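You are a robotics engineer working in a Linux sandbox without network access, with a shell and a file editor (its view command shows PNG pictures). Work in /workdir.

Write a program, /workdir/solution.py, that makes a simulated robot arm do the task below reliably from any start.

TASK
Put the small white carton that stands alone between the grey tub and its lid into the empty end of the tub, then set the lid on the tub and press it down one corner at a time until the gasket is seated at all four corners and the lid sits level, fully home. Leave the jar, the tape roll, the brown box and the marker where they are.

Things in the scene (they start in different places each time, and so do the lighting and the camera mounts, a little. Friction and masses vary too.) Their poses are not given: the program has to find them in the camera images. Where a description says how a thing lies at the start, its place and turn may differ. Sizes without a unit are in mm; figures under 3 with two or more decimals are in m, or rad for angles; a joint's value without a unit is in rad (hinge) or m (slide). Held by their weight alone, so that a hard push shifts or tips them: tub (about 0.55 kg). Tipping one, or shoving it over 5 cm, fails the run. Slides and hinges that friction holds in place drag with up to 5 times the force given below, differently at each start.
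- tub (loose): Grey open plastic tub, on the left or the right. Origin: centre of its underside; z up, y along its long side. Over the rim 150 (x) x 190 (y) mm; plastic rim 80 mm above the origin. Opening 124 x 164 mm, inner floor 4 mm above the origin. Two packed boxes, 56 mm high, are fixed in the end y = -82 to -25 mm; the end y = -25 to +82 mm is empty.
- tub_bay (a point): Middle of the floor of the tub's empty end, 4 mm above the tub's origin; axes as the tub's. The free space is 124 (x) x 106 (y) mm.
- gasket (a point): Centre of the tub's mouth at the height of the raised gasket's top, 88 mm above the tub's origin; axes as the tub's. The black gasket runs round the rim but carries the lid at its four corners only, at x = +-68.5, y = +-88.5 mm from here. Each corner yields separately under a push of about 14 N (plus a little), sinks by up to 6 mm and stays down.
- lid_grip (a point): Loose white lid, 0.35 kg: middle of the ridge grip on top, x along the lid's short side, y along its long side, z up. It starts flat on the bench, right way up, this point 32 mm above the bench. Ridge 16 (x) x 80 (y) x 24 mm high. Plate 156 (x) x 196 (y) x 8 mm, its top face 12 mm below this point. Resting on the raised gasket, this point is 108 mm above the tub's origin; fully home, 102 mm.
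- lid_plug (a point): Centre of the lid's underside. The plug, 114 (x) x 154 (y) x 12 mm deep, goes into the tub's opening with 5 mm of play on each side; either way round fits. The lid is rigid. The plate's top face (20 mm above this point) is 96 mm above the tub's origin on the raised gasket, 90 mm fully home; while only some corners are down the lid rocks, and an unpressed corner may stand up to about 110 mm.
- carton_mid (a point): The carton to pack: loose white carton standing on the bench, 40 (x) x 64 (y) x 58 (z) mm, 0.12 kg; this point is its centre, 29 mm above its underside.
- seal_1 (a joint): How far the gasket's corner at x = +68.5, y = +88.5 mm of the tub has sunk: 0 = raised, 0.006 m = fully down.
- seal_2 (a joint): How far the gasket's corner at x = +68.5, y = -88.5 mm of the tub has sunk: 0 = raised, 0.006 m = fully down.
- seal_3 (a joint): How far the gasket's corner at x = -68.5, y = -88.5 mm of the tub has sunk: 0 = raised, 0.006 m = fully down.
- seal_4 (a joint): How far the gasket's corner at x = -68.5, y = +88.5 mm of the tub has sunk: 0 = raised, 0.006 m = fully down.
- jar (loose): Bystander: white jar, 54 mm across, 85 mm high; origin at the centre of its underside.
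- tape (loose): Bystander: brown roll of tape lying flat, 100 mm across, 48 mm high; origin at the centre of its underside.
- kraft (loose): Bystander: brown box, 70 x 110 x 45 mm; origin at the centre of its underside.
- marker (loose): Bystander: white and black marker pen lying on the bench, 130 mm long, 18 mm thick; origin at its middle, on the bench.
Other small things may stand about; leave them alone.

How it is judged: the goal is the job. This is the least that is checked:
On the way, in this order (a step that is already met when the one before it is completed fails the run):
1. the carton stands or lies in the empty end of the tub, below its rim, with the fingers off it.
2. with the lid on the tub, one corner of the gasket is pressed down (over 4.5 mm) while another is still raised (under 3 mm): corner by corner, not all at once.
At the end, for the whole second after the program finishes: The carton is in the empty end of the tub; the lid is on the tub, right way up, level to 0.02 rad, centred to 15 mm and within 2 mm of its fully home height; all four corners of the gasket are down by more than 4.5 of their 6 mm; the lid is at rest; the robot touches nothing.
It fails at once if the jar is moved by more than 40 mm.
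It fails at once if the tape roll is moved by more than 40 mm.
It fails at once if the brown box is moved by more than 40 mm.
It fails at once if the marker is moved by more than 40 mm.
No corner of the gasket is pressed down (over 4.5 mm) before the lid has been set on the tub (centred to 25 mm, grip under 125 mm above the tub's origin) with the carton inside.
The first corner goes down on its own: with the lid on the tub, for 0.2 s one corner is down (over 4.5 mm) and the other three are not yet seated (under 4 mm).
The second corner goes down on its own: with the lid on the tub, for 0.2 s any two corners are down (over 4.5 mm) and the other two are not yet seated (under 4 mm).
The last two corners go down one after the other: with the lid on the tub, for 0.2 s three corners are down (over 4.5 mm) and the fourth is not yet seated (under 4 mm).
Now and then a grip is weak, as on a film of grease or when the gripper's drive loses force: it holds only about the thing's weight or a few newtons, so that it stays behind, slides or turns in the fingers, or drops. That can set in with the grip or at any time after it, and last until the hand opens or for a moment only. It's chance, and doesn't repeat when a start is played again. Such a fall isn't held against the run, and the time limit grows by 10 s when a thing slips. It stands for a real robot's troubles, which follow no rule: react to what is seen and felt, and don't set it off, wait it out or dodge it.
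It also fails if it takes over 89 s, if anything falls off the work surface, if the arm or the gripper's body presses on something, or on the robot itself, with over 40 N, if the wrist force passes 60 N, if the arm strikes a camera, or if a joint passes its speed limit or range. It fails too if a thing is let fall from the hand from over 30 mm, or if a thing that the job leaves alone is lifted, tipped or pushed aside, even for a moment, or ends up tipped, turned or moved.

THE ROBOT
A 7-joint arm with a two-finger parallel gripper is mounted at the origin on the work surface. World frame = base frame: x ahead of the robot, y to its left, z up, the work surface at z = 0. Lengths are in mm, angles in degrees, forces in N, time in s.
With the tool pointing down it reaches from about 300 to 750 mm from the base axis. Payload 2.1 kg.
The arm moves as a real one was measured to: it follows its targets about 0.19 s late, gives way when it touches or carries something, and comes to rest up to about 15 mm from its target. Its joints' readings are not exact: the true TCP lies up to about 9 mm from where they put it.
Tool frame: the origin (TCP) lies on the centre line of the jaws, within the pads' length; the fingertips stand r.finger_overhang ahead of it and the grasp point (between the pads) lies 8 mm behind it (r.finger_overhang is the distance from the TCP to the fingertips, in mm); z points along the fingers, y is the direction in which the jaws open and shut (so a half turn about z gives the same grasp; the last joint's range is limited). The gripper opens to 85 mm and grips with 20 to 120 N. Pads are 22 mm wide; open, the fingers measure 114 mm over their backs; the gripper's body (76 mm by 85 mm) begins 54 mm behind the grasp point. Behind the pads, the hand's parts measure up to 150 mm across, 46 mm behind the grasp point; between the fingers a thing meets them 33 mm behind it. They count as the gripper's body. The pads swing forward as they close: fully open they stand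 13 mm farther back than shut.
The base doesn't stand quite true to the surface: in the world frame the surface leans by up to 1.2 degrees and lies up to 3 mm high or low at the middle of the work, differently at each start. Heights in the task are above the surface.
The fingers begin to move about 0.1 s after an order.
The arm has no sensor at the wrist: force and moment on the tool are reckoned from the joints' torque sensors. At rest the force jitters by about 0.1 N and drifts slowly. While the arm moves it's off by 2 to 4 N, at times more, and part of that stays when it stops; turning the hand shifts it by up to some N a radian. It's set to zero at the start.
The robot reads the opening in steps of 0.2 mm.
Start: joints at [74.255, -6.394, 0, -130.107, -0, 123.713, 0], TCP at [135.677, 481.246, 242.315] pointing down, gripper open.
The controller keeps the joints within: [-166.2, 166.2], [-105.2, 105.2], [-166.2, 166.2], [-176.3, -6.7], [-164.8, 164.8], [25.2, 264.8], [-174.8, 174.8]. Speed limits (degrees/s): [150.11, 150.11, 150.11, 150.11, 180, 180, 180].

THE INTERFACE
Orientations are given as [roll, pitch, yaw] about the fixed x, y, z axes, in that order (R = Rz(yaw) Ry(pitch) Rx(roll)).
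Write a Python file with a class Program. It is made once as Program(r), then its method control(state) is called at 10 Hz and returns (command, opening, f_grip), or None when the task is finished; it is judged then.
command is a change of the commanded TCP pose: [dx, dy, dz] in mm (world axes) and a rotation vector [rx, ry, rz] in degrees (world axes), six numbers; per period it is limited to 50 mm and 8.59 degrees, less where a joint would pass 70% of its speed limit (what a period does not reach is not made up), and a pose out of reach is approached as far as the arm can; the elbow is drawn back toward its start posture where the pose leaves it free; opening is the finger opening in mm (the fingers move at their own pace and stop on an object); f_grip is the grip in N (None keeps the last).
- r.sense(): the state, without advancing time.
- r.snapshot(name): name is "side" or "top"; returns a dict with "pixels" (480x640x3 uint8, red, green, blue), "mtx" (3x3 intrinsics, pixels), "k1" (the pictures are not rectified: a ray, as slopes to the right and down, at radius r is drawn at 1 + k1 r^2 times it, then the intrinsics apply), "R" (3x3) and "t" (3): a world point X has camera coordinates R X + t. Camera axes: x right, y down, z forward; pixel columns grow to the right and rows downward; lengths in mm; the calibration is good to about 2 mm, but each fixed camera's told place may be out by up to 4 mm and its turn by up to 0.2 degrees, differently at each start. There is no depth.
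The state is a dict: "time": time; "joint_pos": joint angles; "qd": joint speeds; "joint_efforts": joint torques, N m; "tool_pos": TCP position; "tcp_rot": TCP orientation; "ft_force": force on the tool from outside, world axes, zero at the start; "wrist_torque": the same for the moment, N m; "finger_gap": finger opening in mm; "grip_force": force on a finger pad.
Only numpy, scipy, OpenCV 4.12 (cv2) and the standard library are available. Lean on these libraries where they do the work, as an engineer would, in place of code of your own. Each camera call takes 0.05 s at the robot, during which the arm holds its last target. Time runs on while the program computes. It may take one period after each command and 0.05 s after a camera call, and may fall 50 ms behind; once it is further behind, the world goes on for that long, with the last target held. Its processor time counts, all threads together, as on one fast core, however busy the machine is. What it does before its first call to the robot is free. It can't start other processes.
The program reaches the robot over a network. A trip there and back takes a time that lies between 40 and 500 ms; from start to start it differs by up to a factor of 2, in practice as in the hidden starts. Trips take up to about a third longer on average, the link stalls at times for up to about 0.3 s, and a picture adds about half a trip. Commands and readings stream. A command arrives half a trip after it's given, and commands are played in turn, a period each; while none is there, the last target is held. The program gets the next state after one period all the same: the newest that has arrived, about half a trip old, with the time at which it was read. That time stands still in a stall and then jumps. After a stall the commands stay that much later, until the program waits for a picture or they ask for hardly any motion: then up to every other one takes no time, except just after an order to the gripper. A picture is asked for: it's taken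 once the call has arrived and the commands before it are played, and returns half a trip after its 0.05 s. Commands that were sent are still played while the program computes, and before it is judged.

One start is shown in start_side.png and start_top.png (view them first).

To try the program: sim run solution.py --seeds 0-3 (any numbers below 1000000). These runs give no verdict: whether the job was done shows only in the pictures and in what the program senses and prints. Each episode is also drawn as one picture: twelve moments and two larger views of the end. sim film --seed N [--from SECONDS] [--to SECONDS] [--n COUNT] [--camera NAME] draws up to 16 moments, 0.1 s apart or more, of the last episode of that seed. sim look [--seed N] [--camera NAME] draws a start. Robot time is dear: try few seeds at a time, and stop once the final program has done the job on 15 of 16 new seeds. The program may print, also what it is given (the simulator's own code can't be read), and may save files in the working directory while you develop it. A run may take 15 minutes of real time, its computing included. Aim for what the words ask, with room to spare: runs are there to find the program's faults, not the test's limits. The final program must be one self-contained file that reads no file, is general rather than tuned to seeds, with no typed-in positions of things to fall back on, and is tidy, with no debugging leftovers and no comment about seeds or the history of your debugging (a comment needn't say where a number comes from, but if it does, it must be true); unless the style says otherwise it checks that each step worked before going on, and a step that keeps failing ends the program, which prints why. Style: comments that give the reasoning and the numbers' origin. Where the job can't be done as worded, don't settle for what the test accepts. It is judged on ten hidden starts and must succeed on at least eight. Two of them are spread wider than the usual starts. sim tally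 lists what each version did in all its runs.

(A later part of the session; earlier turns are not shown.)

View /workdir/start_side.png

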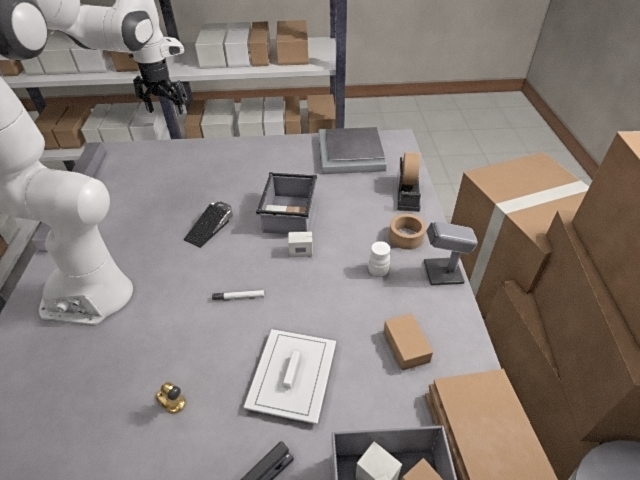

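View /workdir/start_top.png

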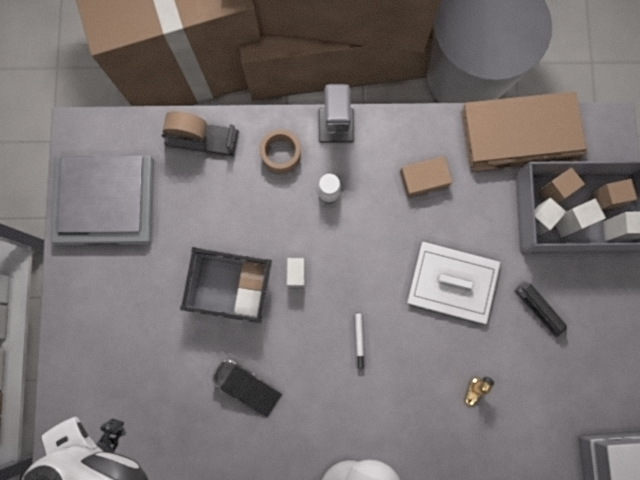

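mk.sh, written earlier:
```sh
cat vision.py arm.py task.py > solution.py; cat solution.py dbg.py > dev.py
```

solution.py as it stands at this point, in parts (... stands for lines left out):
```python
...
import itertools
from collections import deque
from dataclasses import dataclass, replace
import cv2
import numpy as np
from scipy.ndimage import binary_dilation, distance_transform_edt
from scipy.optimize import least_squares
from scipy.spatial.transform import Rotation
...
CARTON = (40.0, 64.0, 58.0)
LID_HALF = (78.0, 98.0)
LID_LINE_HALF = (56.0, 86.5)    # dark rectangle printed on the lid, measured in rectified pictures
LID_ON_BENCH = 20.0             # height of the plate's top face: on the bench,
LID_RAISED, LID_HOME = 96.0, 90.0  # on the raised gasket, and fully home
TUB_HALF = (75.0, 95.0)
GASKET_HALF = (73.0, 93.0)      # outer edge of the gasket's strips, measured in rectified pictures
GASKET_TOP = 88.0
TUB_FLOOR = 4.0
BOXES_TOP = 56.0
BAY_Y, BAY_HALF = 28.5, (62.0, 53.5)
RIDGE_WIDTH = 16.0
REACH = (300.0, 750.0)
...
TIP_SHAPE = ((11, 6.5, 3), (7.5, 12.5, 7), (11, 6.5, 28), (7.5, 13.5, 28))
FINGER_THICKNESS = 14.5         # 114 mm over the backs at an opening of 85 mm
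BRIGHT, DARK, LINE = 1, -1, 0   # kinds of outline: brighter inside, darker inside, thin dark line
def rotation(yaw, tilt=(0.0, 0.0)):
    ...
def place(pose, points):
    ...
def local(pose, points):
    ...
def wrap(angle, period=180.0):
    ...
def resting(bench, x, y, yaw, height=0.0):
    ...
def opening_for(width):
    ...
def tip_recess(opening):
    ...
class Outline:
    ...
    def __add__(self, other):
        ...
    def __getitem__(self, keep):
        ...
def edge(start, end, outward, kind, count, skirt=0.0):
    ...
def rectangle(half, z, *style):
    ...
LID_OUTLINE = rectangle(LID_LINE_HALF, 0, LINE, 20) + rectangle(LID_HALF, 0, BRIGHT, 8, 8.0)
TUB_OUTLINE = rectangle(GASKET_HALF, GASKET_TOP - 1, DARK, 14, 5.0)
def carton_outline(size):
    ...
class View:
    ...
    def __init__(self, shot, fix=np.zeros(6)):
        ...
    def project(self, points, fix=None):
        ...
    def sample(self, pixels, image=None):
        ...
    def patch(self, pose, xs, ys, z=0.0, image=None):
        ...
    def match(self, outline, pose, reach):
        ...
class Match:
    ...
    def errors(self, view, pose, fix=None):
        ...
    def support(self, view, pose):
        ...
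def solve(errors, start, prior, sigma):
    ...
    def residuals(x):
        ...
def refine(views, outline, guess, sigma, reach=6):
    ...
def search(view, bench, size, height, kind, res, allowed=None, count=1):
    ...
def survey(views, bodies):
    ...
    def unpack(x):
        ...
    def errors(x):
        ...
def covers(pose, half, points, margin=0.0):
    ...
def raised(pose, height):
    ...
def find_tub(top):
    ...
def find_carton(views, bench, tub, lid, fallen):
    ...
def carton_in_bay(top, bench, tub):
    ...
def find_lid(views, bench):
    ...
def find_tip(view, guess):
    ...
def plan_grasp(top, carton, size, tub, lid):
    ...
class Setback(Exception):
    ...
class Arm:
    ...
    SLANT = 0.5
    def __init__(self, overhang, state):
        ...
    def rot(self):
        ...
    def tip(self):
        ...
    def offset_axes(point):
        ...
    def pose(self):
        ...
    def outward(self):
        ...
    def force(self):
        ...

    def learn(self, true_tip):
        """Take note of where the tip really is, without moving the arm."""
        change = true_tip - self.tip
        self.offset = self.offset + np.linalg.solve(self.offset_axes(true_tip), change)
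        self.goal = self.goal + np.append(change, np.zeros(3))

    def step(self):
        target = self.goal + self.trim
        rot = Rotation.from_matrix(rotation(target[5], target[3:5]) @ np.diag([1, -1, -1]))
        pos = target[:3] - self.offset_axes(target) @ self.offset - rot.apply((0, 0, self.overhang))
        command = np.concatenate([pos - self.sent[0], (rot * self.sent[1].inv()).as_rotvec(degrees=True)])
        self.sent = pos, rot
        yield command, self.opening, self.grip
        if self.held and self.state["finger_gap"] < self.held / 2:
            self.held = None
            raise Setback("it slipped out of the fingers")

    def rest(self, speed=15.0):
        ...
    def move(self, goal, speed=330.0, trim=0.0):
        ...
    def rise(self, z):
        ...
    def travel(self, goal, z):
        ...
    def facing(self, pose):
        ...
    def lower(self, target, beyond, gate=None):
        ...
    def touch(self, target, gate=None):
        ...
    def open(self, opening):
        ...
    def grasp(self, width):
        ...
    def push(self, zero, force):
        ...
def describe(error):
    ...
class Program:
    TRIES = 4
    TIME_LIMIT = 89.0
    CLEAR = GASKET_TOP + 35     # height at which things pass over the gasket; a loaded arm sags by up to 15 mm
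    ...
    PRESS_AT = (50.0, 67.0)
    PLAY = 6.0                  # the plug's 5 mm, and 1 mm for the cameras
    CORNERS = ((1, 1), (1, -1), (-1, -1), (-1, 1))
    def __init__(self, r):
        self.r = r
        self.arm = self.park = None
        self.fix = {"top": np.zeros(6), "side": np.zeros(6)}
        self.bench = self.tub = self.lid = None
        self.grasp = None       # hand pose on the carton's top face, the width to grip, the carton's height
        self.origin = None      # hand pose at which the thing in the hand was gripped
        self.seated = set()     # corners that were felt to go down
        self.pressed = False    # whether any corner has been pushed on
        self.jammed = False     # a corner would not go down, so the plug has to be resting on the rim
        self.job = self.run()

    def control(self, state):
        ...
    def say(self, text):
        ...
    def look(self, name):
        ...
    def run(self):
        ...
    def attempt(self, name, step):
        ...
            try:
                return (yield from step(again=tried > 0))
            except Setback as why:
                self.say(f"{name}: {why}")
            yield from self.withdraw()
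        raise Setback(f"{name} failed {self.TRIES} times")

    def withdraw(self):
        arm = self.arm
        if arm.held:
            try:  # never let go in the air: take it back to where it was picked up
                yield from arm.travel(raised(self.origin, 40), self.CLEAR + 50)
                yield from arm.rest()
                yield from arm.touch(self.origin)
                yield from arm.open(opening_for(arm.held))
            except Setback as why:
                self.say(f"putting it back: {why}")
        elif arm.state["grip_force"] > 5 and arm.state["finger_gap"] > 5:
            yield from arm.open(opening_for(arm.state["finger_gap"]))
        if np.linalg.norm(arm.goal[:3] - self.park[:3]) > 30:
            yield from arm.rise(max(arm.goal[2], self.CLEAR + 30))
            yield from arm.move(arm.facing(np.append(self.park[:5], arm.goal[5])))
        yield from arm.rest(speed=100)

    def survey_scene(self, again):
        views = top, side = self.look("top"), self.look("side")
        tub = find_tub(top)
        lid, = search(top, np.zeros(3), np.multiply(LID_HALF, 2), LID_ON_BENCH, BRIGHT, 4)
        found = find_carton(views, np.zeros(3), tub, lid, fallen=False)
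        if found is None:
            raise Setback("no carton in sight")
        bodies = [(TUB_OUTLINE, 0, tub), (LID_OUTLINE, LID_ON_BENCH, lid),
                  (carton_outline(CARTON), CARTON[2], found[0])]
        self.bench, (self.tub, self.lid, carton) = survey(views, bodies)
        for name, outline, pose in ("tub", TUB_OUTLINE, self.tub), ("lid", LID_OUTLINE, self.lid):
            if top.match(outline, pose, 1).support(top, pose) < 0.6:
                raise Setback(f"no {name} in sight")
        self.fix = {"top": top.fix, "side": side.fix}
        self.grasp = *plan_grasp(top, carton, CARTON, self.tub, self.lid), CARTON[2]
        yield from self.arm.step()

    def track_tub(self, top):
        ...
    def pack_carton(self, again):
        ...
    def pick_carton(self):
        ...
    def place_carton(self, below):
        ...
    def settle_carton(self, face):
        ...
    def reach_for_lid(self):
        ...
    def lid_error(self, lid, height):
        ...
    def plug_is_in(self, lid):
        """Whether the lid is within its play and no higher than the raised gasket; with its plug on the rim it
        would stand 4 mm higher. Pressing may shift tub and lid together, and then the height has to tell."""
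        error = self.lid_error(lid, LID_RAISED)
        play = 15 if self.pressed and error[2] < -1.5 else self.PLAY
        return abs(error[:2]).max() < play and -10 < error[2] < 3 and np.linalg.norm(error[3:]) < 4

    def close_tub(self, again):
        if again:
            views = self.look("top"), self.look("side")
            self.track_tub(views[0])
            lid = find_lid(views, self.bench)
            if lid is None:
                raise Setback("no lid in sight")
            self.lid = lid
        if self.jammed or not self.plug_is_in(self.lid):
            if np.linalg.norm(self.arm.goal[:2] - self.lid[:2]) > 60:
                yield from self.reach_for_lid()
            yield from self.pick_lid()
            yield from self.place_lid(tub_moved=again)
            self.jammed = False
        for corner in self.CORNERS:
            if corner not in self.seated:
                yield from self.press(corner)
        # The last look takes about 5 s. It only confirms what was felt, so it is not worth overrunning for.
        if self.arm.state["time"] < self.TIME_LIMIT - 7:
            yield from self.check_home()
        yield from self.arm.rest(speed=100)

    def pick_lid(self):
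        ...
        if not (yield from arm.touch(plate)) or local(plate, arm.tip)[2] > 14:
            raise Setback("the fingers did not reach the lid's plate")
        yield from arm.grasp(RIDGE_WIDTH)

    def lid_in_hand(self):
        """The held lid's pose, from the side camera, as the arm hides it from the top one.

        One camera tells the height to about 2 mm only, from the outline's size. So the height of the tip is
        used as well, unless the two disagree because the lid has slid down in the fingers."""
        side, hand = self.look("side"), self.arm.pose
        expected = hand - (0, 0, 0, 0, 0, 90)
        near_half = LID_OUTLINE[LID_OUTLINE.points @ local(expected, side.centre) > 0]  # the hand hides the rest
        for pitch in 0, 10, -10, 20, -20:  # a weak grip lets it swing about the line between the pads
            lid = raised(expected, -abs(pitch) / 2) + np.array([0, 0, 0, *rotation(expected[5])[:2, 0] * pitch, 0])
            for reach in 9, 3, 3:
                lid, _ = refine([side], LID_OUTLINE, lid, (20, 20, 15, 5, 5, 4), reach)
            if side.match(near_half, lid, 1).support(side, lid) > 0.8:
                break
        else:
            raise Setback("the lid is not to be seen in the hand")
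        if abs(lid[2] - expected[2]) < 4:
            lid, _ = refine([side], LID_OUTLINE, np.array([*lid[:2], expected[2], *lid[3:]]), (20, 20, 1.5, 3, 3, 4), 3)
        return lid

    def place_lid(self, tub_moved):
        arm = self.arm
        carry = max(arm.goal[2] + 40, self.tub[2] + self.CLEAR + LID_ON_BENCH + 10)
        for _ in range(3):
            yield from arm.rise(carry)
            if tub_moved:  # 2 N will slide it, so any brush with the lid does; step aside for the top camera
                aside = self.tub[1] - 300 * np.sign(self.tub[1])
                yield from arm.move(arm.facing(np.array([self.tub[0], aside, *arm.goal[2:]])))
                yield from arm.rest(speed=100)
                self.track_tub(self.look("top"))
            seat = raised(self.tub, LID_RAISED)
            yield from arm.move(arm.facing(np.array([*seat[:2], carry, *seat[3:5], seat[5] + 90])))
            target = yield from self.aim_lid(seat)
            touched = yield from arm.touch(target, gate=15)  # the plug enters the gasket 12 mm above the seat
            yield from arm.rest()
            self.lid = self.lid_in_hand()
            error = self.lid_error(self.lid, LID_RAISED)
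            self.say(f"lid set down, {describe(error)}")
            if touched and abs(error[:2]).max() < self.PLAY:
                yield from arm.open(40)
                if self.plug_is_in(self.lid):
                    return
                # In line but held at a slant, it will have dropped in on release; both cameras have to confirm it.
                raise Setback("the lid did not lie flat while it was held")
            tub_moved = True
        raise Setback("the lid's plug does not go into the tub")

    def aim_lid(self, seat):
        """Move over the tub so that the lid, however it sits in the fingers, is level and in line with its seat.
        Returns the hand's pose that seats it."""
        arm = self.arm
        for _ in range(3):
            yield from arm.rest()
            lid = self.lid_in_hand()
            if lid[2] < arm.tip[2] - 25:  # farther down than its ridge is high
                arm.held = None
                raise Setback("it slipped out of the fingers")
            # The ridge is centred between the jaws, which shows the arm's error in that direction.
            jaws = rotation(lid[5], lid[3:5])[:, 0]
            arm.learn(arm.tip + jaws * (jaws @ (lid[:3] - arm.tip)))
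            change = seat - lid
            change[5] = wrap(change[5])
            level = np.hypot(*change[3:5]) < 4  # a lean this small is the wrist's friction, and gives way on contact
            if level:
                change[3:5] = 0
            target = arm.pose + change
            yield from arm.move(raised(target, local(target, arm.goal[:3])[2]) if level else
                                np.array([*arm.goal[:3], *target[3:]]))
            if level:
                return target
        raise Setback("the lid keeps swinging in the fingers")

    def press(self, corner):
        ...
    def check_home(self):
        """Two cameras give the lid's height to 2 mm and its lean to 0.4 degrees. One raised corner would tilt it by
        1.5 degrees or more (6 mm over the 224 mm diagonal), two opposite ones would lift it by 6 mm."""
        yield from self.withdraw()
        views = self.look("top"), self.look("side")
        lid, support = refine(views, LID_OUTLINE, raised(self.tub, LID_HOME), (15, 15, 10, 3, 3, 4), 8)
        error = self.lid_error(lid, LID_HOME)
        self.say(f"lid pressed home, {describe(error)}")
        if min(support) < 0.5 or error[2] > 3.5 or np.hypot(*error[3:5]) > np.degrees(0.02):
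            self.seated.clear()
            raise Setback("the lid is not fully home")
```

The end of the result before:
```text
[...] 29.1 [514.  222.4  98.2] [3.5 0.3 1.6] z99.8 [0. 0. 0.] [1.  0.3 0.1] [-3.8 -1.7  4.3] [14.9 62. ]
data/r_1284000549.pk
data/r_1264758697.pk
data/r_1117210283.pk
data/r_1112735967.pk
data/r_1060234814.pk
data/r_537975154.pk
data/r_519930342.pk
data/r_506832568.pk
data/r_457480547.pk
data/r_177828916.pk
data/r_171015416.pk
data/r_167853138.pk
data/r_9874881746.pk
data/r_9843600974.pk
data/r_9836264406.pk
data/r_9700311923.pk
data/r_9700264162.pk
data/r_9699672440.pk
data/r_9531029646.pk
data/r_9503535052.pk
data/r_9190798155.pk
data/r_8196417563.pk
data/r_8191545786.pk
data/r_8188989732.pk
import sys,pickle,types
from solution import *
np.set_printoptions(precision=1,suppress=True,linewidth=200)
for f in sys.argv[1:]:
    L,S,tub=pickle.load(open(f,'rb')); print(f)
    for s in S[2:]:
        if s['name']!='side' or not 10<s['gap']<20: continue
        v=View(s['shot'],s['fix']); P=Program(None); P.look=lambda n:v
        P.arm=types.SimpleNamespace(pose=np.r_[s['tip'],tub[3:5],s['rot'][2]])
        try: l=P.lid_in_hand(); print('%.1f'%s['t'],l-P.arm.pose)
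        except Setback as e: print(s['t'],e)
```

```bash
cd /workdir && cat > t8.py <<'E'
import sys,pickle,types
from solution import *
np.set_printoptions(precision=1,suppress=True,linewidth=200)
for f in sys.argv[1:]:
    L,S,tub=pickle.load(open(f,'rb')); out=[]
    for s in S[2:]:
        if s['name']!='side' or not 10<s['gap']<20: continue
        v=View(s['shot'],s['fix']); P=Program(None); P.look=lambda n:v
        P.arm=types.SimpleNamespace(pose=np.r_[s['tip'],tub[3:5],s['rot'][2]])
        try: l=P.lid_in_hand(); out.append((s['t'],l,l-P.arm.pose))
        except Setback as e: pass
    if len(out)<2: continue
    (t0,l0,d0),(t1,l1,d1)=out[-2:]
    seat=raised(tub,96)
    sh=[s for s in S[-2:]]
    fin=''
    if sh[0]['name']=='top' and sh[0]['t']>t1+10:
        l,sup=refine([View(s['shot'],s['fix']) for s in sh],LID_OUTLINE,raised(tub,90),(15,15,10,3,3,4),8); fin=(l-raised(tub,90))[:3]
    print(f[-14:],tub[:2].round(),'hover',d0[:3],'down',d1[:3],'err',(l1-seat)[:3],'final',fin)
E
python3 t8.py $(ls -t data/r_*.pk | head -22)
```

```text
_1284000549.pk [522. 298.] hover [-0.2 -1.9  0. ] down [ 0.4 -0.  -0. ] err [2.5 3.3 2.6] final [2.5 2.1 0.8]
_1264758697.pk [513. 220.] hover [-0.1 -2.1 -0.1] down [ 0.2 -1.8 -0.2] err [4.  0.6 1.6] final [2.6 0.8 0.5]
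_1117210283.pk [ 579. -129.] hover [3.  3.9 0.1] down [ 0.7  0.8 -0. ] err [1.9 2.2 1.3] final [3.7 1.7 1.1]
_1112735967.pk [ 497. -235.] hover [ 1.3  4.5 -0.4] down [ 1.2  1.4 -0.1] err [3.9 2.  0.8] final [4.8 1.2 2.1]
r_537975154.pk [525. 300.] hover [ 0.7  0.2 -0.1] down [ 0.3 -0.4 -0.2] err [ 3.  -7.1  4.3] final 
r_519930342.pk [ 584. -128.] hover [1.1 3.9 0. ] down [0.5 1.8 0.1] err [3.  1.5 3.8] final 
r_506832568.pk [ 493. -245.] hover [ 0.6  1.6 -6.5] down [ 0.5  0.4 -6.1] err [ 0.8 -0.8 -4.1] final 
r_457480547.pk [513. 220.] hover [ 0.4 -1.7 -0.2] down [ 0.6 -1.4 -0.3] err [3.5 1.  1.5] final [2.9 1.3 0.5]
r_177828916.pk [580. 162.] hover [-0.   1.9  0.2] down [0.9 2.1 0.2] err [4.2 1.3 0.4] final [ 5.2 -0.4  1.2]
r_171015416.pk [ 521. -247.] hover [-1.3  2.2 -0.6] down [-0.4  3.1 -0.2] err [ 2.6 -3.8 -0.4] final [ 3.6 -4.2  1.3]
r_167853138.pk [550. 150.] hover [-0.2 -2.5  0.1] down [ 1.  -1.2  0.2] err [ 2.9 -2.1  1. ] final [ 5.4 -2.6  1.1]
_9874881746.pk [ 494. -253.] hover [-0.6  3.8  0.1] down [ 1.   2.9 -0. ] err [ 2.7 -0.1  0.8] final [1.1 0.3 1.2]
_9843600974.pk [ 604. -172.] hover [ 1.4  1.3 -0. ] down [0.5 0.7 0.1] err [ 0.8 -0.5  1.3] final [-0.2 -0.3  1.9]
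_9700311923.pk [ 576. -222.] hover [ 0.8  5.4 -0.1] down [ 1.4  5.7 -0.1] err [ 4.5 -2.3  1.3] final [10.4 -4.2  1.1]
_9700264162.pk [ 520. -247.] hover [ 1.1  6.7 -0.5] down [-0.3  7.1 -0.2] err [ 4.3 -1.6 -0.5] final [11.9 -4.1  1.7]
_9699672440.pk [550. 150.] hover [-5.7  5.7  0. ] down [ 2.6  4.8 -0. ] err [ 3.2 -1.2  0.8] final [ 7.2 -1.7  1.1]
_9531029646.pk [ 467. -288.] hover [ 0.6  4.7 -0.4] down [ 0.3 -0.4 -0.6] err [ 2.7 -3.1  1.5] final [ 2.8 -3.6  1.2]
_9503535052.pk [477. 296.] hover [-7.3 -2.   0.2] down [-1.  -3.4  0.2] err [3.8 1.  1.7] final [ 4.6 -1.8  1.9]
_9190798155.pk [566. 172.] hover [-3.2 -2.6  0.1] down [-0.3 -3.4 -0.1] err [4.4 0.2 1.8] final [5.8 0.3 0.9]
_8196417563.pk [477. 296.] hover [-7.3  0.2 -8.1] down [-7.8 -0.5 -8.2] err [-1.   6.2 20.8] final [26.6 -8.2  3. ]
```

```bash
cd /workdir && python3 - <<'E'
def sub(f,a,b):
    s=open(f).read(); assert s.count(a)==1,(f,a,s.count(a)); open(f,'w').write(s.replace(a,b))
v='vision.py'; t='task.py'; a='arm.py'
sub(t,'''            change = seat - lid
''','''            change = seat - lid - 2 * arm.outward  # on the slow last stretch the arm creeps about 2 mm outward
''')
sub(t,'''        """Two cameras give the lid's height to 2 mm and its lean to 0.4 degrees. One raised corner would tilt it by
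        1.5 degrees or more (6 mm over the 224 mm diagonal), two opposite ones would lift it by 6 mm."""''',
'''        """Two cameras give the lid's height to about 2 mm and its lean to half a degree. One raised corner would
        tilt it by 1.5 degrees or more (6 mm over the 224 mm diagonal), two opposite ones would lift it by 6 mm."""''')
sub(t,'''        One camera tells the height to about 2 mm only, from the outline's size. So the height of the tip is
        used as well, unless the two disagree because the lid has slid down in the fingers."""''',
'''        One camera tells the height only roughly, from the outline's size. So the height of the tip is used as
        well, unless the two disagree because the lid has slid down in the fingers."""''')
sub(t,'''        self.jammed = False     # a corner would not go down, so the plug has to be resting on the rim''',
'''        self.jammed = False     # a corner would not go down, most likely because the plug rests on the rim''')
sub(t,'''    def survey_scene(self, again):
''','''    def survey_scene(self, again):
        """Find the bench, the tub, the lid and the carton. Nothing is kept from an earlier try."""
''')
sub(t,'''    def withdraw(self):
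''','''    def withdraw(self):
        """Empty the hand and go back to where the arm started."""
''')
sub(t,'''    def place_lid(self, tub_moved):
''','''    def place_lid(self, tub_moved):
        """Set the held lid on the tub, and let go only once the side camera shows it in line."""
''')
sub(t,'''    def close_tub(self, again):
''','''    def close_tub(self, again):
        """Put the lid on unless it is on already, and press the corners in turn, going round the tub."""
''')
sub(a,'''    def step(self):
''','''    def step(self):
        """Command the goal for one period, and notice if the fingers have shut on nothing."""
''')
E
sh mk.sh; awk 'length>120' solution.py; python3 -m pyflakes solution.py; for n in $(grep -oE '^[A-Z_]+' solution.py | sort -u); do [ $(grep -c "\b$n\b" solution.py) -lt 2 ] && echo unused $n; done; wc -l solution.py
(sim run solution.py --seeds 201-202 > o1 2>&1 & sim run solution.py --seeds 203-204 > o2 2>&1 & wait); cat o1 o2
```

```text
solution.py:686:9: local variable 'arm' is assigned to but never used
unused L
940 solution.py
seed 201: ran (56.63 s, 0.59 s of it while the program computed)
  peaks (forces smoothed over 0.04 s; joint_speed as a share of its limit): {'wrist_N': 28.45, 'joint_speed': 0.6}
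  printed:
     20.4 s: the carton is in the tub
     30.3 s: lid set down, 2.4 mm off centre, +1.6 mm in height, leaning 0.4 degrees
     35.5 s: corner (1, 1): from 0.0 to -4.8 mm under 28 N
     40.4 s: corner (1, -1): from -0.1 to -5.9 mm under 27 N
     44.9 s: corner (-1, -1): from -1.1 to -6.3 mm under 27 N
     49.7 s: corner (-1, 1): from -1.1 to -6.9 mm under 27 N
     54.9 s: lid pressed home, 3.2 mm off centre, +0.7 mm in height, leaning 0.4 degrees
     55.2 s: done
seed 202: ran (55.13 s, 0.57 s of it while the program computed)
  peaks (forces smoothed over 0.04 s; joint_speed as a share of its limit): {'wrist_N': 27.9, 'joint_speed': 0.6}
  printed:
     17.2 s: the carton is in the tub
     26.3 s: lid set down, 2.0 mm off centre, +3.0 mm in height, leaning 1.5 degrees
     26.7 s: closing the tub: the lid did not lie flat while it was held
     37.0 s: corner (1, 1): from 0.0 to -5.0 mm under 27 N
     41.7 s: corner (1, -1): from -0.7 to -6.5 mm under 27 N
     46.1 s: corner (-1, -1): from -1.1 to -6.2 mm under 26 N
     50.7 s: corner (-1, 1): from -0.7 to -6.3 mm under 27 N
     53.5 s: lid pressed home, 2.6 mm off centre, +2.2 mm in height, leaning 0.3 degrees
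     53.8 s: done
seed 201 drawn, picture: /workdir/pics/film_51_201.png
seed 202 drawn, picture: /workdir/pics/film_51_202.png
2 run
seed 203: ran (51.76 s, 0.55 s of it while the program computed)
  peaks (forces smoothed over 0.04 s; joint_speed as a share of its limit): {'wrist_N': 30.19, 'joint_speed': 0.55}
  printed:
     17.4 s: the carton is in the tub
     26.8 s: lid set down, 0.6 mm off centre, +1.3 mm in height, leaning 0.8 degrees
     32.0 s: corner (1, 1): from 0.0 to -5.1 mm under 29 N
     36.9 s: corner (1, -1): from -0.1 to -6.0 mm under 26 N
     41.7 s: corner (-1, -1): from -1.4 to -6.5 mm under 29 N
     46.7 s: corner (-1, 1): from -1.2 to -7.1 mm under 27 N
     50.1 s: lid pressed home, 1.5 mm off centre, +1.0 mm in height, leaning 0.6 degrees
     50.4 s: done
seed 204: ran (55.24 s, 0.61 s of it while the program computed)
  peaks (forces smoothed over 0.04 s; joint_speed as a share of its limit): {'wrist_N': 29.29, 'joint_speed': 0.47}
  printed:
     17.4 s: the carton is in the tub
     27.5 s: lid set down, 1.4 mm off centre, +3.6 mm in height, leaning 1.3 degrees
     27.9 s: closing the tub: the lid did not lie flat while it was held
     36.1 s: corner (1, 1): from 0.0 to -5.1 mm under 26 N
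     41.0 s: corner (1, -1): from -0.6 to -6.4 mm under 27 N
     45.6 s: corner (-1, -1): from -1.7 to -6.7 mm under 26 N
     50.6 s: corner (-1, 1): from -1.2 to -7.1 mm under 28 N
     53.5 s: lid pressed home, 0.6 mm off centre, +1.5 mm in height, leaning 0.0 degrees
     53.8 s: done
seed 203 drawn, picture: /workdir/pics/film_52_203.png
seed 204 drawn, picture: /workdir/pics/film_52_204.png
2 run
```

View /workdir/pics/film_52_204.png

```bash
cd /workdir && wc -l vision.py arm.py task.py; sed -n 680,700p solution.py; sim --help; sim film --help
```

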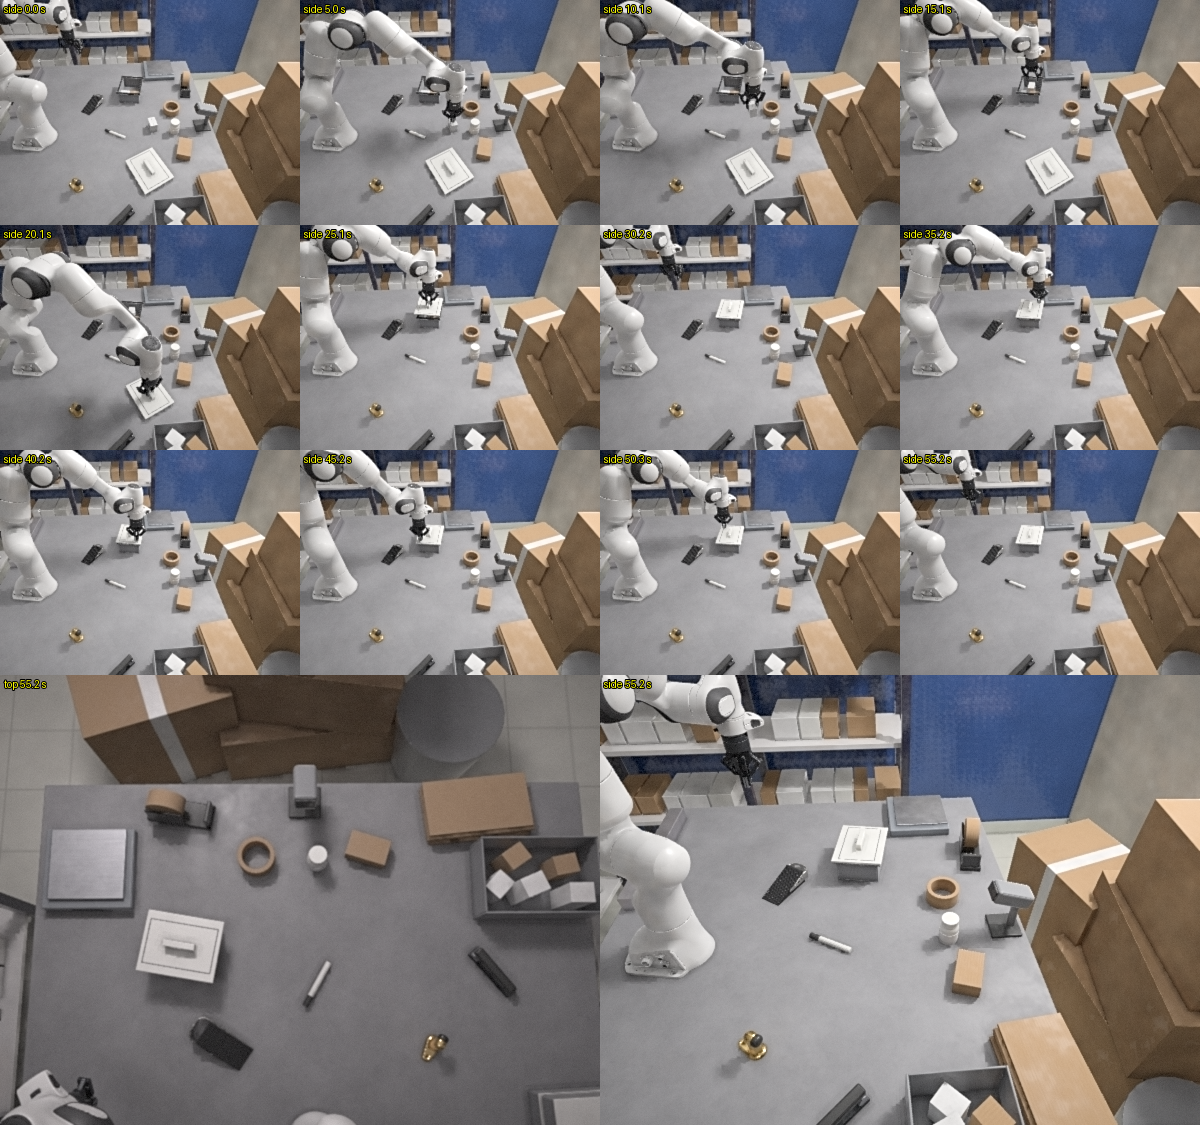

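```text
  397 vision.py
  182 arm.py
  361 task.py
  940 total
        """The tub slides easily, so measure it anew whenever its gasket is in plain view."""
        pose, (support,) = refine([top], TUB_OUTLINE, self.tub, (15, 15, 0.01, 0.01, 0.01, 4), 8)
        if support > 0.75:
            self.tub = pose

    def pack_carton(self, again):
        arm = self.arm
        if again:
            views = self.look("top"), self.look("side")
            self.track_tub(views[0])
            face = carton_in_bay(views[0], self.bench, self.tub)
            if face is not None:
                return (yield from self.settle_carton(face))
            found = find_carton(views, self.bench, self.tub, self.lid, fallen=True)
            if found is None:
                raise Setback("no carton in sight")
            self.grasp = *plan_grasp(views[0], *found, self.tub, self.lid), found[1][2]
        below = yield from self.pick_carton()
        yield from self.place_carton(below)
        # Over the lid the arm is on the far side of the bench and leaves the tub in view of the top camera.
        yield from self.reach_for_lid()
usage: sim [-h] {run,look,film,tally} ...

positional arguments:
  {run,look,film,tally}

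options:
  -h, --help            show this help message and exit
usage: sim film [-h] [--seed SEED] [--from START] [--to STOP] [--n N]
                [--camera CAMERA]

options:
  -h, --help       show this help message and exit
  --seed SEED
  --from START
  --to STOP
  --n N
  --camera CAMERA
```

```bash
cd /workdir && python3 - <<'E'
def sub(f,a,b):
    s=open(f).read(); assert s.count(a)==1,(f,a,s.count(a)); open(f,'w').write(s.replace(a,b))
t='task.py'
sub(t,'''    def pack_carton(self, again):
        arm = self.arm
''','''    def pack_carton(self, again):
        """After a slip the carton may be anywhere, also in the tub already."""
''')
sub(t,'''                if self.plug_is_in(self.lid):
                    return
                # In line but held at a slant, it will have dropped in on release; both cameras have to confirm it.
                raise Setback("the lid did not lie flat while it was held")
''','''                # Held at a slant, its middle stands 1.4 mm per degree above the edge that touches, 80 mm away.
                if self.plug_is_in(raised(self.lid, -1.4 * np.hypot(*error[3:5]))):
                    return
                raise Setback("the lid may not have gone in; both cameras have to tell")
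''')
E
sh mk.sh; awk 'length>120' solution.py; python3 -m pyflakes solution.py
(sim run solution.py --seeds 301-302 > o1 2>&1 & sim run solution.py --seeds 303-304 > o2 2>&1 & sim run solution.py --seeds 305-306 > o3 2>&1 & wait); cat o1 o2 o3
```

```text
seed 301: ran (62.75 s, 0.5 s of it while the program computed)
  peaks (forces smoothed over 0.04 s; joint_speed as a share of its limit): {'wrist_N': 29.53, 'joint_speed': 0.51}
  printed:
     17.6 s: the carton is in the tub
     21.1 s: closing the tub: it slipped out of the fingers
     37.3 s: lid set down, 0.2 mm off centre, -0.7 mm in height, leaning 0.6 degrees
     42.5 s: corner (1, 1): from 0.0 to -4.9 mm under 29 N
     47.5 s: corner (1, -1): from -0.5 to -6.5 mm under 27 N
     52.2 s: corner (-1, -1): from -0.7 to -6.1 mm under 26 N
     56.9 s: corner (-1, 1): from -0.4 to -6.1 mm under 28 N
     61.0 s: lid pressed home, 1.4 mm off centre, +1.8 mm in height, leaning 0.7 degrees
     61.3 s: done
seed 302: ran (53.29 s, 0.57 s of it while the program computed)
  peaks (forces smoothed over 0.04 s; joint_speed as a share of its limit): {'wrist_N': 30.3, 'joint_speed': 0.58}
  printed:
     17.4 s: the carton is in the tub
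     27.6 s: lid set down, 1.4 mm off centre, +2.1 mm in height, leaning 0.5 degrees
     32.9 s: corner (1, 1): from 0.0 to -5.2 mm under 29 N
     37.9 s: corner (1, -1): from 0.2 to -5.9 mm under 26 N
     42.6 s: corner (-1, -1): from -1.3 to -6.5 mm under 27 N
     47.4 s: corner (-1, 1): from -1.7 to -7.4 mm under 27 N
     51.6 s: lid pressed home, 1.3 mm off centre, +1.2 mm in height, leaning 0.3 degrees
     51.9 s: done
seed 301 drawn, picture: /workdir/pics/film_56_301.png
seed 302 drawn, picture: /workdir/pics/film_56_302.png
2 run
seed 303: ran (52.05 s, 0.46 s of it while the program computed)
  peaks (forces smoothed over 0.04 s; joint_speed as a share of its limit): {'wrist_N': 28.66, 'joint_speed': 0.44}
  printed:
     16.9 s: the carton is in the tub
     26.5 s: lid set down, 0.9 mm off centre, +1.6 mm in height, leaning 0.3 degrees
     31.7 s: corner (1, 1): from 0.0 to -5.1 mm under 27 N
     36.7 s: corner (1, -1): from 0.5 to -5.5 mm under 27 N
     41.4 s: corner (-1, -1): from 0.1 to -5.4 mm under 27 N
     46.1 s: corner (-1, 1): from -0.7 to -6.5 mm under 26 N
     50.3 s: lid pressed home, 0.8 mm off centre, +1.4 mm in height, leaning 0.3 degrees
     50.6 s: done
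seed 304: ran (55.97 s, 0.47 s of it while the program computed)
  peaks (forces smoothed over 0.04 s; joint_speed as a share of its limit): {'wrist_N': 28.32, 'joint_speed': 0.56}
  printed:
     19.4 s: the carton is in the tub
     29.3 s: lid set down, 1.0 mm off centre, +1.3 mm in height, leaning 1.1 degrees
     34.6 s: corner (1, 1): from 0.0 to -5.0 mm under 28 N
     39.5 s: corner (1, -1): from -0.1 to -5.9 mm under 26 N
     44.1 s: corner (-1, -1): from -0.7 to -6.1 mm under 26 N
     49.0 s: corner (-1, 1): from -0.7 to -6.7 mm under 27 N
     54.3 s: lid pressed home, 1.8 mm off centre, +0.6 mm in height, leaning 0.5 degrees
     54.6 s: done
seed 303 drawn, picture: /workdir/pics/film_58_303.png
seed 304 drawn, picture: /workdir/pics/film_58_304.png
2 run
seed 305: ran (51.53 s, 0.53 s of it while the program computed)
  peaks (forces smoothed over 0.04 s; joint_speed as a share of its limit): {'wrist_N': 28.42, 'joint_speed': 0.65}
  printed:
     17.3 s: the carton is in the tub
     26.8 s: lid set down, 1.2 mm off centre, +3.8 mm in height, leaning 1.1 degrees
     31.8 s: corner (1, 1): from 0.0 to -5.1 mm under 27 N
     36.6 s: corner (1, -1): from 0.6 to -5.4 mm under 26 N
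     41.2 s: corner (-1, -1): from -0.3 to -5.6 mm under 27 N
     45.9 s: corner (-1, 1): from -1.1 to -6.7 mm under 26 N
     49.9 s: lid pressed home, 1.2 mm off centre, +2.2 mm in height, leaning 0.4 degrees
     50.2 s: done
seed 306: ran (52.44 s, 0.36 s of it while the program computed)
  peaks (forces smoothed over 0.04 s; joint_speed as a share of its limit): {'wrist_N': 30.73, 'joint_speed': 0.63}
  printed:
     16.5 s: the carton is in the tub
     26.7 s: lid set down, 1.1 mm off centre, -0.2 mm in height, leaning 0.4 degrees
     31.8 s: corner (1, 1): from 0.0 to -5.1 mm under 27 N
     36.9 s: corner (1, -1): from 0.1 to -6.1 mm under 27 N
     41.6 s: corner (-1, -1): from -0.9 to -6.4 mm under 26 N
     46.6 s: corner (-1, 1): from -1.1 to -7.0 mm under 27 N
     50.8 s: lid pressed home, 0.9 mm off centre, +0.5 mm in height, leaning 0.1 degrees
     51.1 s: done
seed 305 drawn, picture: /workdir/pics/film_54_305.png
seed 306 drawn, picture: /workdir/pics/film_54_306.png
2 run
```

```bash
cd /workdir && (sim run solution.py --seeds 307-308 > o1 2>&1 & sim run solution.py --seeds 309-310 > o2 2>&1 & sim run solution.py --seeds 311 > o3 2>&1 & wait); cat o1 o2 o3; sim film --seed 301 --n 2 --camera top; sim film --seed 301 --from 19 --to 23 --n 12
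```

```text
seed 307: ran (51.9 s, 0.53 s of it while the program computed)
  peaks (forces smoothed over 0.04 s; joint_speed as a share of its limit): {'wrist_N': 28.79, 'joint_speed': 0.54}
  printed:
     17.4 s: the carton is in the tub
     26.9 s: lid set down, 1.3 mm off centre, -0.1 mm in height, leaning 0.8 degrees
     32.5 s: corner (1, 1): from 0.0 to -4.9 mm under 29 N
     37.5 s: corner (1, -1): from 0.1 to -5.7 mm under 26 N
     42.1 s: corner (-1, -1): from -0.1 to -5.7 mm under 26 N
     47.1 s: corner (-1, 1): from -0.6 to -6.4 mm under 26 N
     50.2 s: lid pressed home, 3.3 mm off centre, +0.8 mm in height, leaning 0.2 degrees
     50.5 s: done
seed 308: ran (51.28 s, 0.56 s of it while the program computed)
  peaks (forces smoothed over 0.04 s; joint_speed as a share of its limit): {'wrist_N': 28.37, 'joint_speed': 0.6}
  printed:
     17.0 s: the carton is in the tub
     26.7 s: lid set down, 2.4 mm off centre, +2.9 mm in height, leaning 1.1 degrees
     31.6 s: corner (1, 1): from 0.0 to -5.1 mm under 26 N
     36.4 s: corner (1, -1): from 0.7 to -5.4 mm under 27 N
     41.1 s: corner (-1, -1): from -0.3 to -5.6 mm under 27 N
     45.7 s: corner (-1, 1): from -1.1 to -6.7 mm under 26 N
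     49.6 s: lid pressed home, 1.9 mm off centre, +1.4 mm in height, leaning 0.3 degrees
     49.9 s: done
seed 307 drawn, picture: /workdir/pics/film_62_307.png
seed 308 drawn, picture: /workdir/pics/film_62_308.png
2 run
seed 309: ran (51.08 s, 0.57 s of it while the program computed)
  peaks (forces smoothed over 0.04 s; joint_speed as a share of its limit): {'wrist_N': 29.93, 'joint_speed': 0.29}
  printed:
     16.9 s: the carton is in the tub
     26.2 s: lid set down, 4.2 mm off centre, +0.6 mm in height, leaning 1.0 degrees
     31.4 s: corner (1, 1): from 0.0 to -4.8 mm under 27 N
     36.5 s: corner (1, -1): from -0.4 to -6.3 mm under 27 N
     41.1 s: corner (-1, -1): from -1.1 to -6.4 mm under 27 N
     46.2 s: corner (-1, 1): from -0.9 to -6.6 mm under 26 N
     49.4 s: lid pressed home, 4.3 mm off centre, +0.6 mm in height, leaning 0.1 degrees
     49.7 s: done
seed 310: ran (50.18 s, 0.47 s of it while the program computed)
  peaks (forces smoothed over 0.04 s; joint_speed as a share of its limit): {'wrist_N': 28.58, 'joint_speed': 0.38}
  printed:
     16.9 s: the carton is in the tub
     25.5 s: lid set down, 2.9 mm off centre, +0.8 mm in height, leaning 0.6 degrees
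     30.8 s: corner (1, 1): from 0.0 to -4.9 mm under 28 N
     35.8 s: corner (1, -1): from 0.1 to -5.7 mm under 27 N
     40.4 s: corner (-1, -1): from -0.1 to -5.3 mm under 26 N
     45.2 s: corner (-1, 1): from -0.3 to -6.0 mm under 27 N
     48.5 s: lid pressed home, 5.1 mm off centre, +1.1 mm in height, leaning 0.1 degrees
     48.8 s: done
seed 309 drawn, picture: /workdir/pics/film_63_309.png
seed 310 drawn, picture: /workdir/pics/film_63_310.png
2 run
seed 311: ran (61.51 s, 0.63 s of it while the program computed)
  peaks (forces smoothed over 0.04 s; joint_speed as a share of its limit): {'wrist_N': 27.76, 'joint_speed': 0.34}
  printed:
     17.5 s: the carton is in the tub
     20.8 s: closing the tub: it slipped out of the fingers
     37.1 s: lid set down, 0.2 mm off centre, +1.6 mm in height, leaning 0.8 degrees
     42.3 s: corner (1, 1): from 0.0 to -5.0 mm under 28 N
     47.3 s: corner (1, -1): from -0.1 to -6.0 mm under 27 N
     51.9 s: corner (-1, -1): from -1.2 to -6.4 mm under 27 N
     56.8 s: corner (-1, 1): from -1.1 to -7.0 mm under 27 N
     59.8 s: lid pressed home, 1.4 mm off centre, +0.8 mm in height, leaning 0.3 degrees
     60.1 s: done
seed 311 drawn, picture: /workdir/pics/film_59_311.png
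1 run
picture: /workdir/pics/part_3_301.png
picture: /workdir/pics/part_4_301.png
```

```bash
cd /workdir && (sim run solution.py --seeds 312-313 > o1 2>&1 & sim run solution.py --seeds 314-315 > o2 2>&1 & sim run solution.py --seeds 316 > o3 2>&1 & wait); cat o1 o2 o3; python3 -c "
import cv2; print(cv2.imread('pics/part_3_301.png').shape)"
```

View /workdir/pics/part_4_301.png

View /workdir/pics/part_3_301.png

```text
seed 312: ran (52.28 s, 0.52 s of it while the program computed)
  peaks (forces smoothed over 0.04 s; joint_speed as a share of its limit): {'wrist_N': 27.92, 'joint_speed': 0.56}
  printed:
     17.9 s: the carton is in the tub
     27.8 s: lid set down, 2.1 mm off centre, +1.1 mm in height, leaning 0.9 degrees
     33.0 s: corner (1, 1): from 0.0 to -5.1 mm under 27 N
     37.9 s: corner (1, -1): from 0.2 to -5.7 mm under 27 N
     42.5 s: corner (-1, -1): from -0.6 to -5.6 mm under 26 N
     47.4 s: corner (-1, 1): from -0.8 to -6.6 mm under 26 N
     50.6 s: lid pressed home, 1.2 mm off centre, +0.6 mm in height, leaning 0.3 degrees
     50.9 s: done
seed 313: ran (53.8 s, 0.59 s of it while the program computed)
  peaks (forces smoothed over 0.04 s; joint_speed as a share of its limit): {'wrist_N': 30.04, 'joint_speed': 0.58}
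  printed:
     17.9 s: the carton is in the tub
     27.0 s: lid set down, 2.4 mm off centre, +1.7 mm in height, leaning 0.2 degrees
     32.2 s: corner (1, 1): from 0.0 to -5.2 mm under 27 N
     37.0 s: corner (1, -1): from -0.2 to -6.1 mm under 26 N
     41.8 s: corner (-1, -1): from -1.2 to -6.3 mm under 27 N
     46.6 s: corner (-1, 1): from -1.0 to -6.9 mm under 26 N
     52.1 s: lid pressed home, 1.0 mm off centre, +1.8 mm in height, leaning 0.3 degrees
     52.4 s: done
seed 312 drawn, picture: /workdir/pics/film_68_312.png
seed 313 drawn, picture: /workdir/pics/film_68_313.png
2 run
seed 314: ran (52.69 s, 0.57 s of it while the program computed)
  peaks (forces smoothed over 0.04 s; joint_speed as a share of its limit): {'wrist_N': 28.75, 'joint_speed': 0.58}
  printed:
     17.2 s: the carton is in the tub
     26.9 s: lid set down, 1.6 mm off centre, +0.3 mm in height, leaning 0.9 degrees
     32.2 s: corner (1, 1): from 0.0 to -5.1 mm under 27 N
     37.4 s: corner (1, -1): from 0.2 to -5.7 mm under 27 N
     42.2 s: corner (-1, -1): from -0.1 to -5.6 mm under 27 N
     47.0 s: corner (-1, 1): from -0.5 to -6.5 mm under 27 N
     51.0 s: lid pressed home, 2.2 mm off centre, +1.2 mm in height, leaning 0.3 degrees
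     51.3 s: done
seed 315: ran (51.01 s, 0.57 s of it while the program computed)
  peaks (forces smoothed over 0.04 s; joint_speed as a share of its limit): {'wrist_N': 27.85, 'joint_speed': 0.48}
  printed:
     17.9 s: the carton is in the tub
     27.4 s: lid set down, 3.2 mm off centre, +1.5 mm in height, leaning 0.8 degrees
     32.5 s: corner (1, 1): from 0.0 to -5.0 mm under 27 N
     37.2 s: corner (1, -1): from -0.2 to -5.9 mm under 26 N
     41.7 s: corner (-1, -1): from -1.2 to -6.3 mm under 27 N
     46.5 s: corner (-1, 1): from -1.0 to -6.9 mm under 27 N
     49.3 s: lid pressed home, 4.0 mm off centre, +1.0 mm in height, leaning 0.2 degrees
     49.6 s: done
seed 314 drawn, picture: /workdir/pics/film_67_314.png
seed 315 drawn, picture: /workdir/pics/film_67_315.png
2 run
seed 316: stopped at 89.00 s: out of time (89.0 s, 0.95 s of it while the program computed)
  peaks (forces smoothed over 0.04 s; joint_speed as a share of its limit): {'wrist_N': 28.17, 'joint_speed': 0.58}
  printed:
     18.8 s: the carton is in the tub
     27.9 s: lid set down, 3.5 mm off centre, +3.0 mm in height, leaning 1.7 degrees
     33.0 s: corner (1, 1): from 0.0 to -5.2 mm under 26 N
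     38.0 s: corner (1, -1): from -0.5 to -6.6 mm under 27 N
     42.7 s: corner (-1, -1): from -2.2 to -7.2 mm under 27 N
     47.6 s: corner (-1, 1): from -1.5 to -7.4 mm under 26 N
     52.9 s: lid pressed home, 2.5 mm off centre, +1.1 mm in height, leaning 1.3 degrees
     52.9 s: closing the tub: the lid is not fully home
     59.5 s: corner (1, 1): from -5.7 to -6.8 mm under 26 N
     64.7 s: corner (1, -1): from -6.6 to -7.5 mm under 27 N
     69.4 s: corner (-1, -1): from -7.2 to -7.8 mm under 27 N
     74.4 s: corner (-1, 1): from -6.7 to -7.4 mm under 27 N
     77.6 s: lid pressed home, 2.0 mm off centre, +1.3 mm in height, leaning 1.2 degrees
     77.6 s: closing the tub: the lid is not fully home
     84.2 s: corner (1, 1): from -5.8 to -6.9 mm under 27 N
seed 316 drawn, picture: /workdir/pics/film_65_316.png
1 run
(450, 1200, 3)
```

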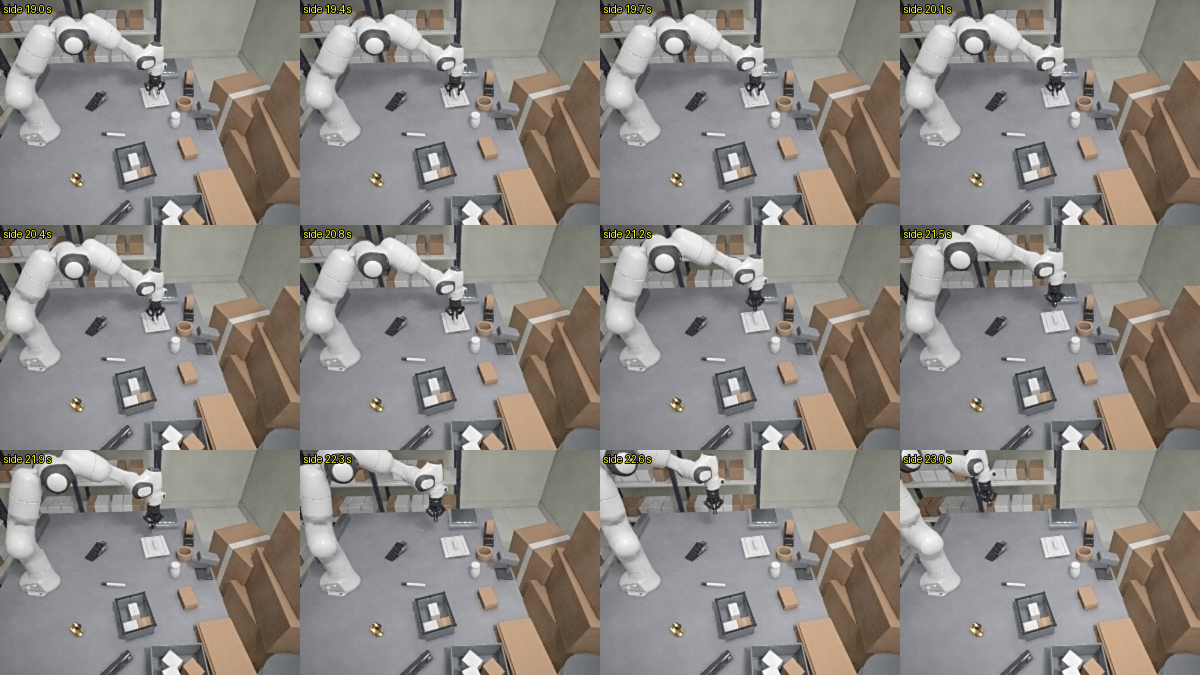

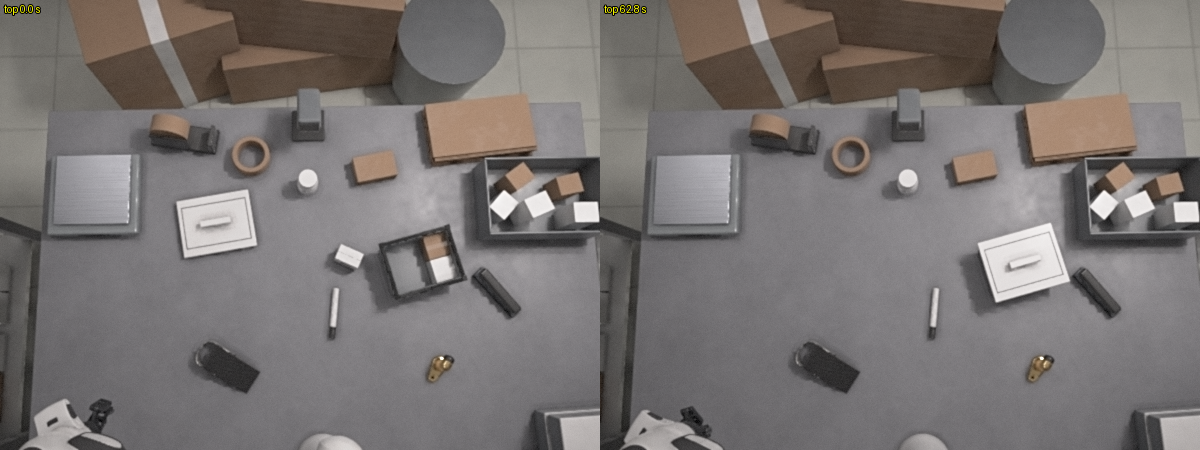

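```bash
cd /workdir && cp solution.py sol_15of16.py && python3 - <<'E'
def sub(f,a,b):
    s=open(f).read(); assert s.count(a)==1,(f,a,s.count(a)); open(f,'w').write(s.replace(a,b))
t='task.py'
sub(t,'''        if min(support) < 0.5 or error[2] > 3.5 or np.hypot(*error[3:5]) > np.degrees(0.02):
            self.seated.clear()
            raise Setback("the lid is not fully home")
''','''        if min(support) >= 0.5 and error[2] < 3.5 and np.hypot(*error[3:5]) < np.degrees(0.02):
            return
        # Touch is the finer measure. A doubt earns one more round of presses, if the 26 s for it are left.
        if self.doubted or self.arm.state["time"] > self.TIME_LIMIT - 26:
            self.say("the cameras do not confirm that the lid is home, but every corner was felt to be down")
            return
        self.doubted = True
        self.seated.clear()
        raise Setback("the lid does not look fully home")
''')
sub(t,'''        self.job = self.run()
''','''        self.doubted = False    # the cameras have once disagreed with the corners' feel
        self.job = self.run()
''')
E
sh mk.sh; sim run dev.py --seeds 316
```

```text
seed 316: ran (67.4 s, 1.26 s of it while the program computed)
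  peaks (forces smoothed over 0.04 s; joint_speed as a share of its limit): {'wrist_N': 28.51, 'joint_speed': 0.58}
  printed:
      0.8 s: grasp [659. -37.  59.  -1.  -0.  24.] w40
      8.8 s: below 37.7 off [-2.88  0.78 -1.42]
    8.9 WEAK 30.53458034992218 39.123
      9.7 s: packing the carton: it slipped out of the fingers
     12.9 s: grasp [662. -38.  59.  -1.  -0.  24.] w40
     21.9 s: below 37.7 off [-3.01  0.76 -1.15]
     27.5 s: early -0.2
     31.4 s: the carton is in the tub
     37.5 s:   in hand [ -1.4  -4.7   4.4  -0.4   1.7 -90.2] err [-6.8 -5.  50.6 -0.4  1.7  0.2]
     40.4 s:   in hand [  1.9  -0.   -0.6   0.    1.9 -90.2] err [1.9 3.4 2.5 0.  1.9 0.1]
     40.4 s: lid set down, 3.9 mm off centre, +2.5 mm in height, leaning 1.9 degrees
     45.6 s: corner (1, 1): from 0.0 to -5.3 mm under 27 N
     50.6 s: corner (1, -1): from -0.6 to -6.6 mm under 26 N
     55.4 s: corner (-1, -1): from -2.2 to -7.3 mm under 27 N
     60.4 s: corner (-1, 1): from -1.6 to -7.5 mm under 27 N
     65.7 s: lid pressed home, 2.9 mm off centre, +0.9 mm in height, leaning 1.0 degrees
     66.0 s: done
    LOG data/r_2267798280.pk t=66.0
seed 316 drawn, picture: /workdir/pics/film_69_316.png
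1 run
```

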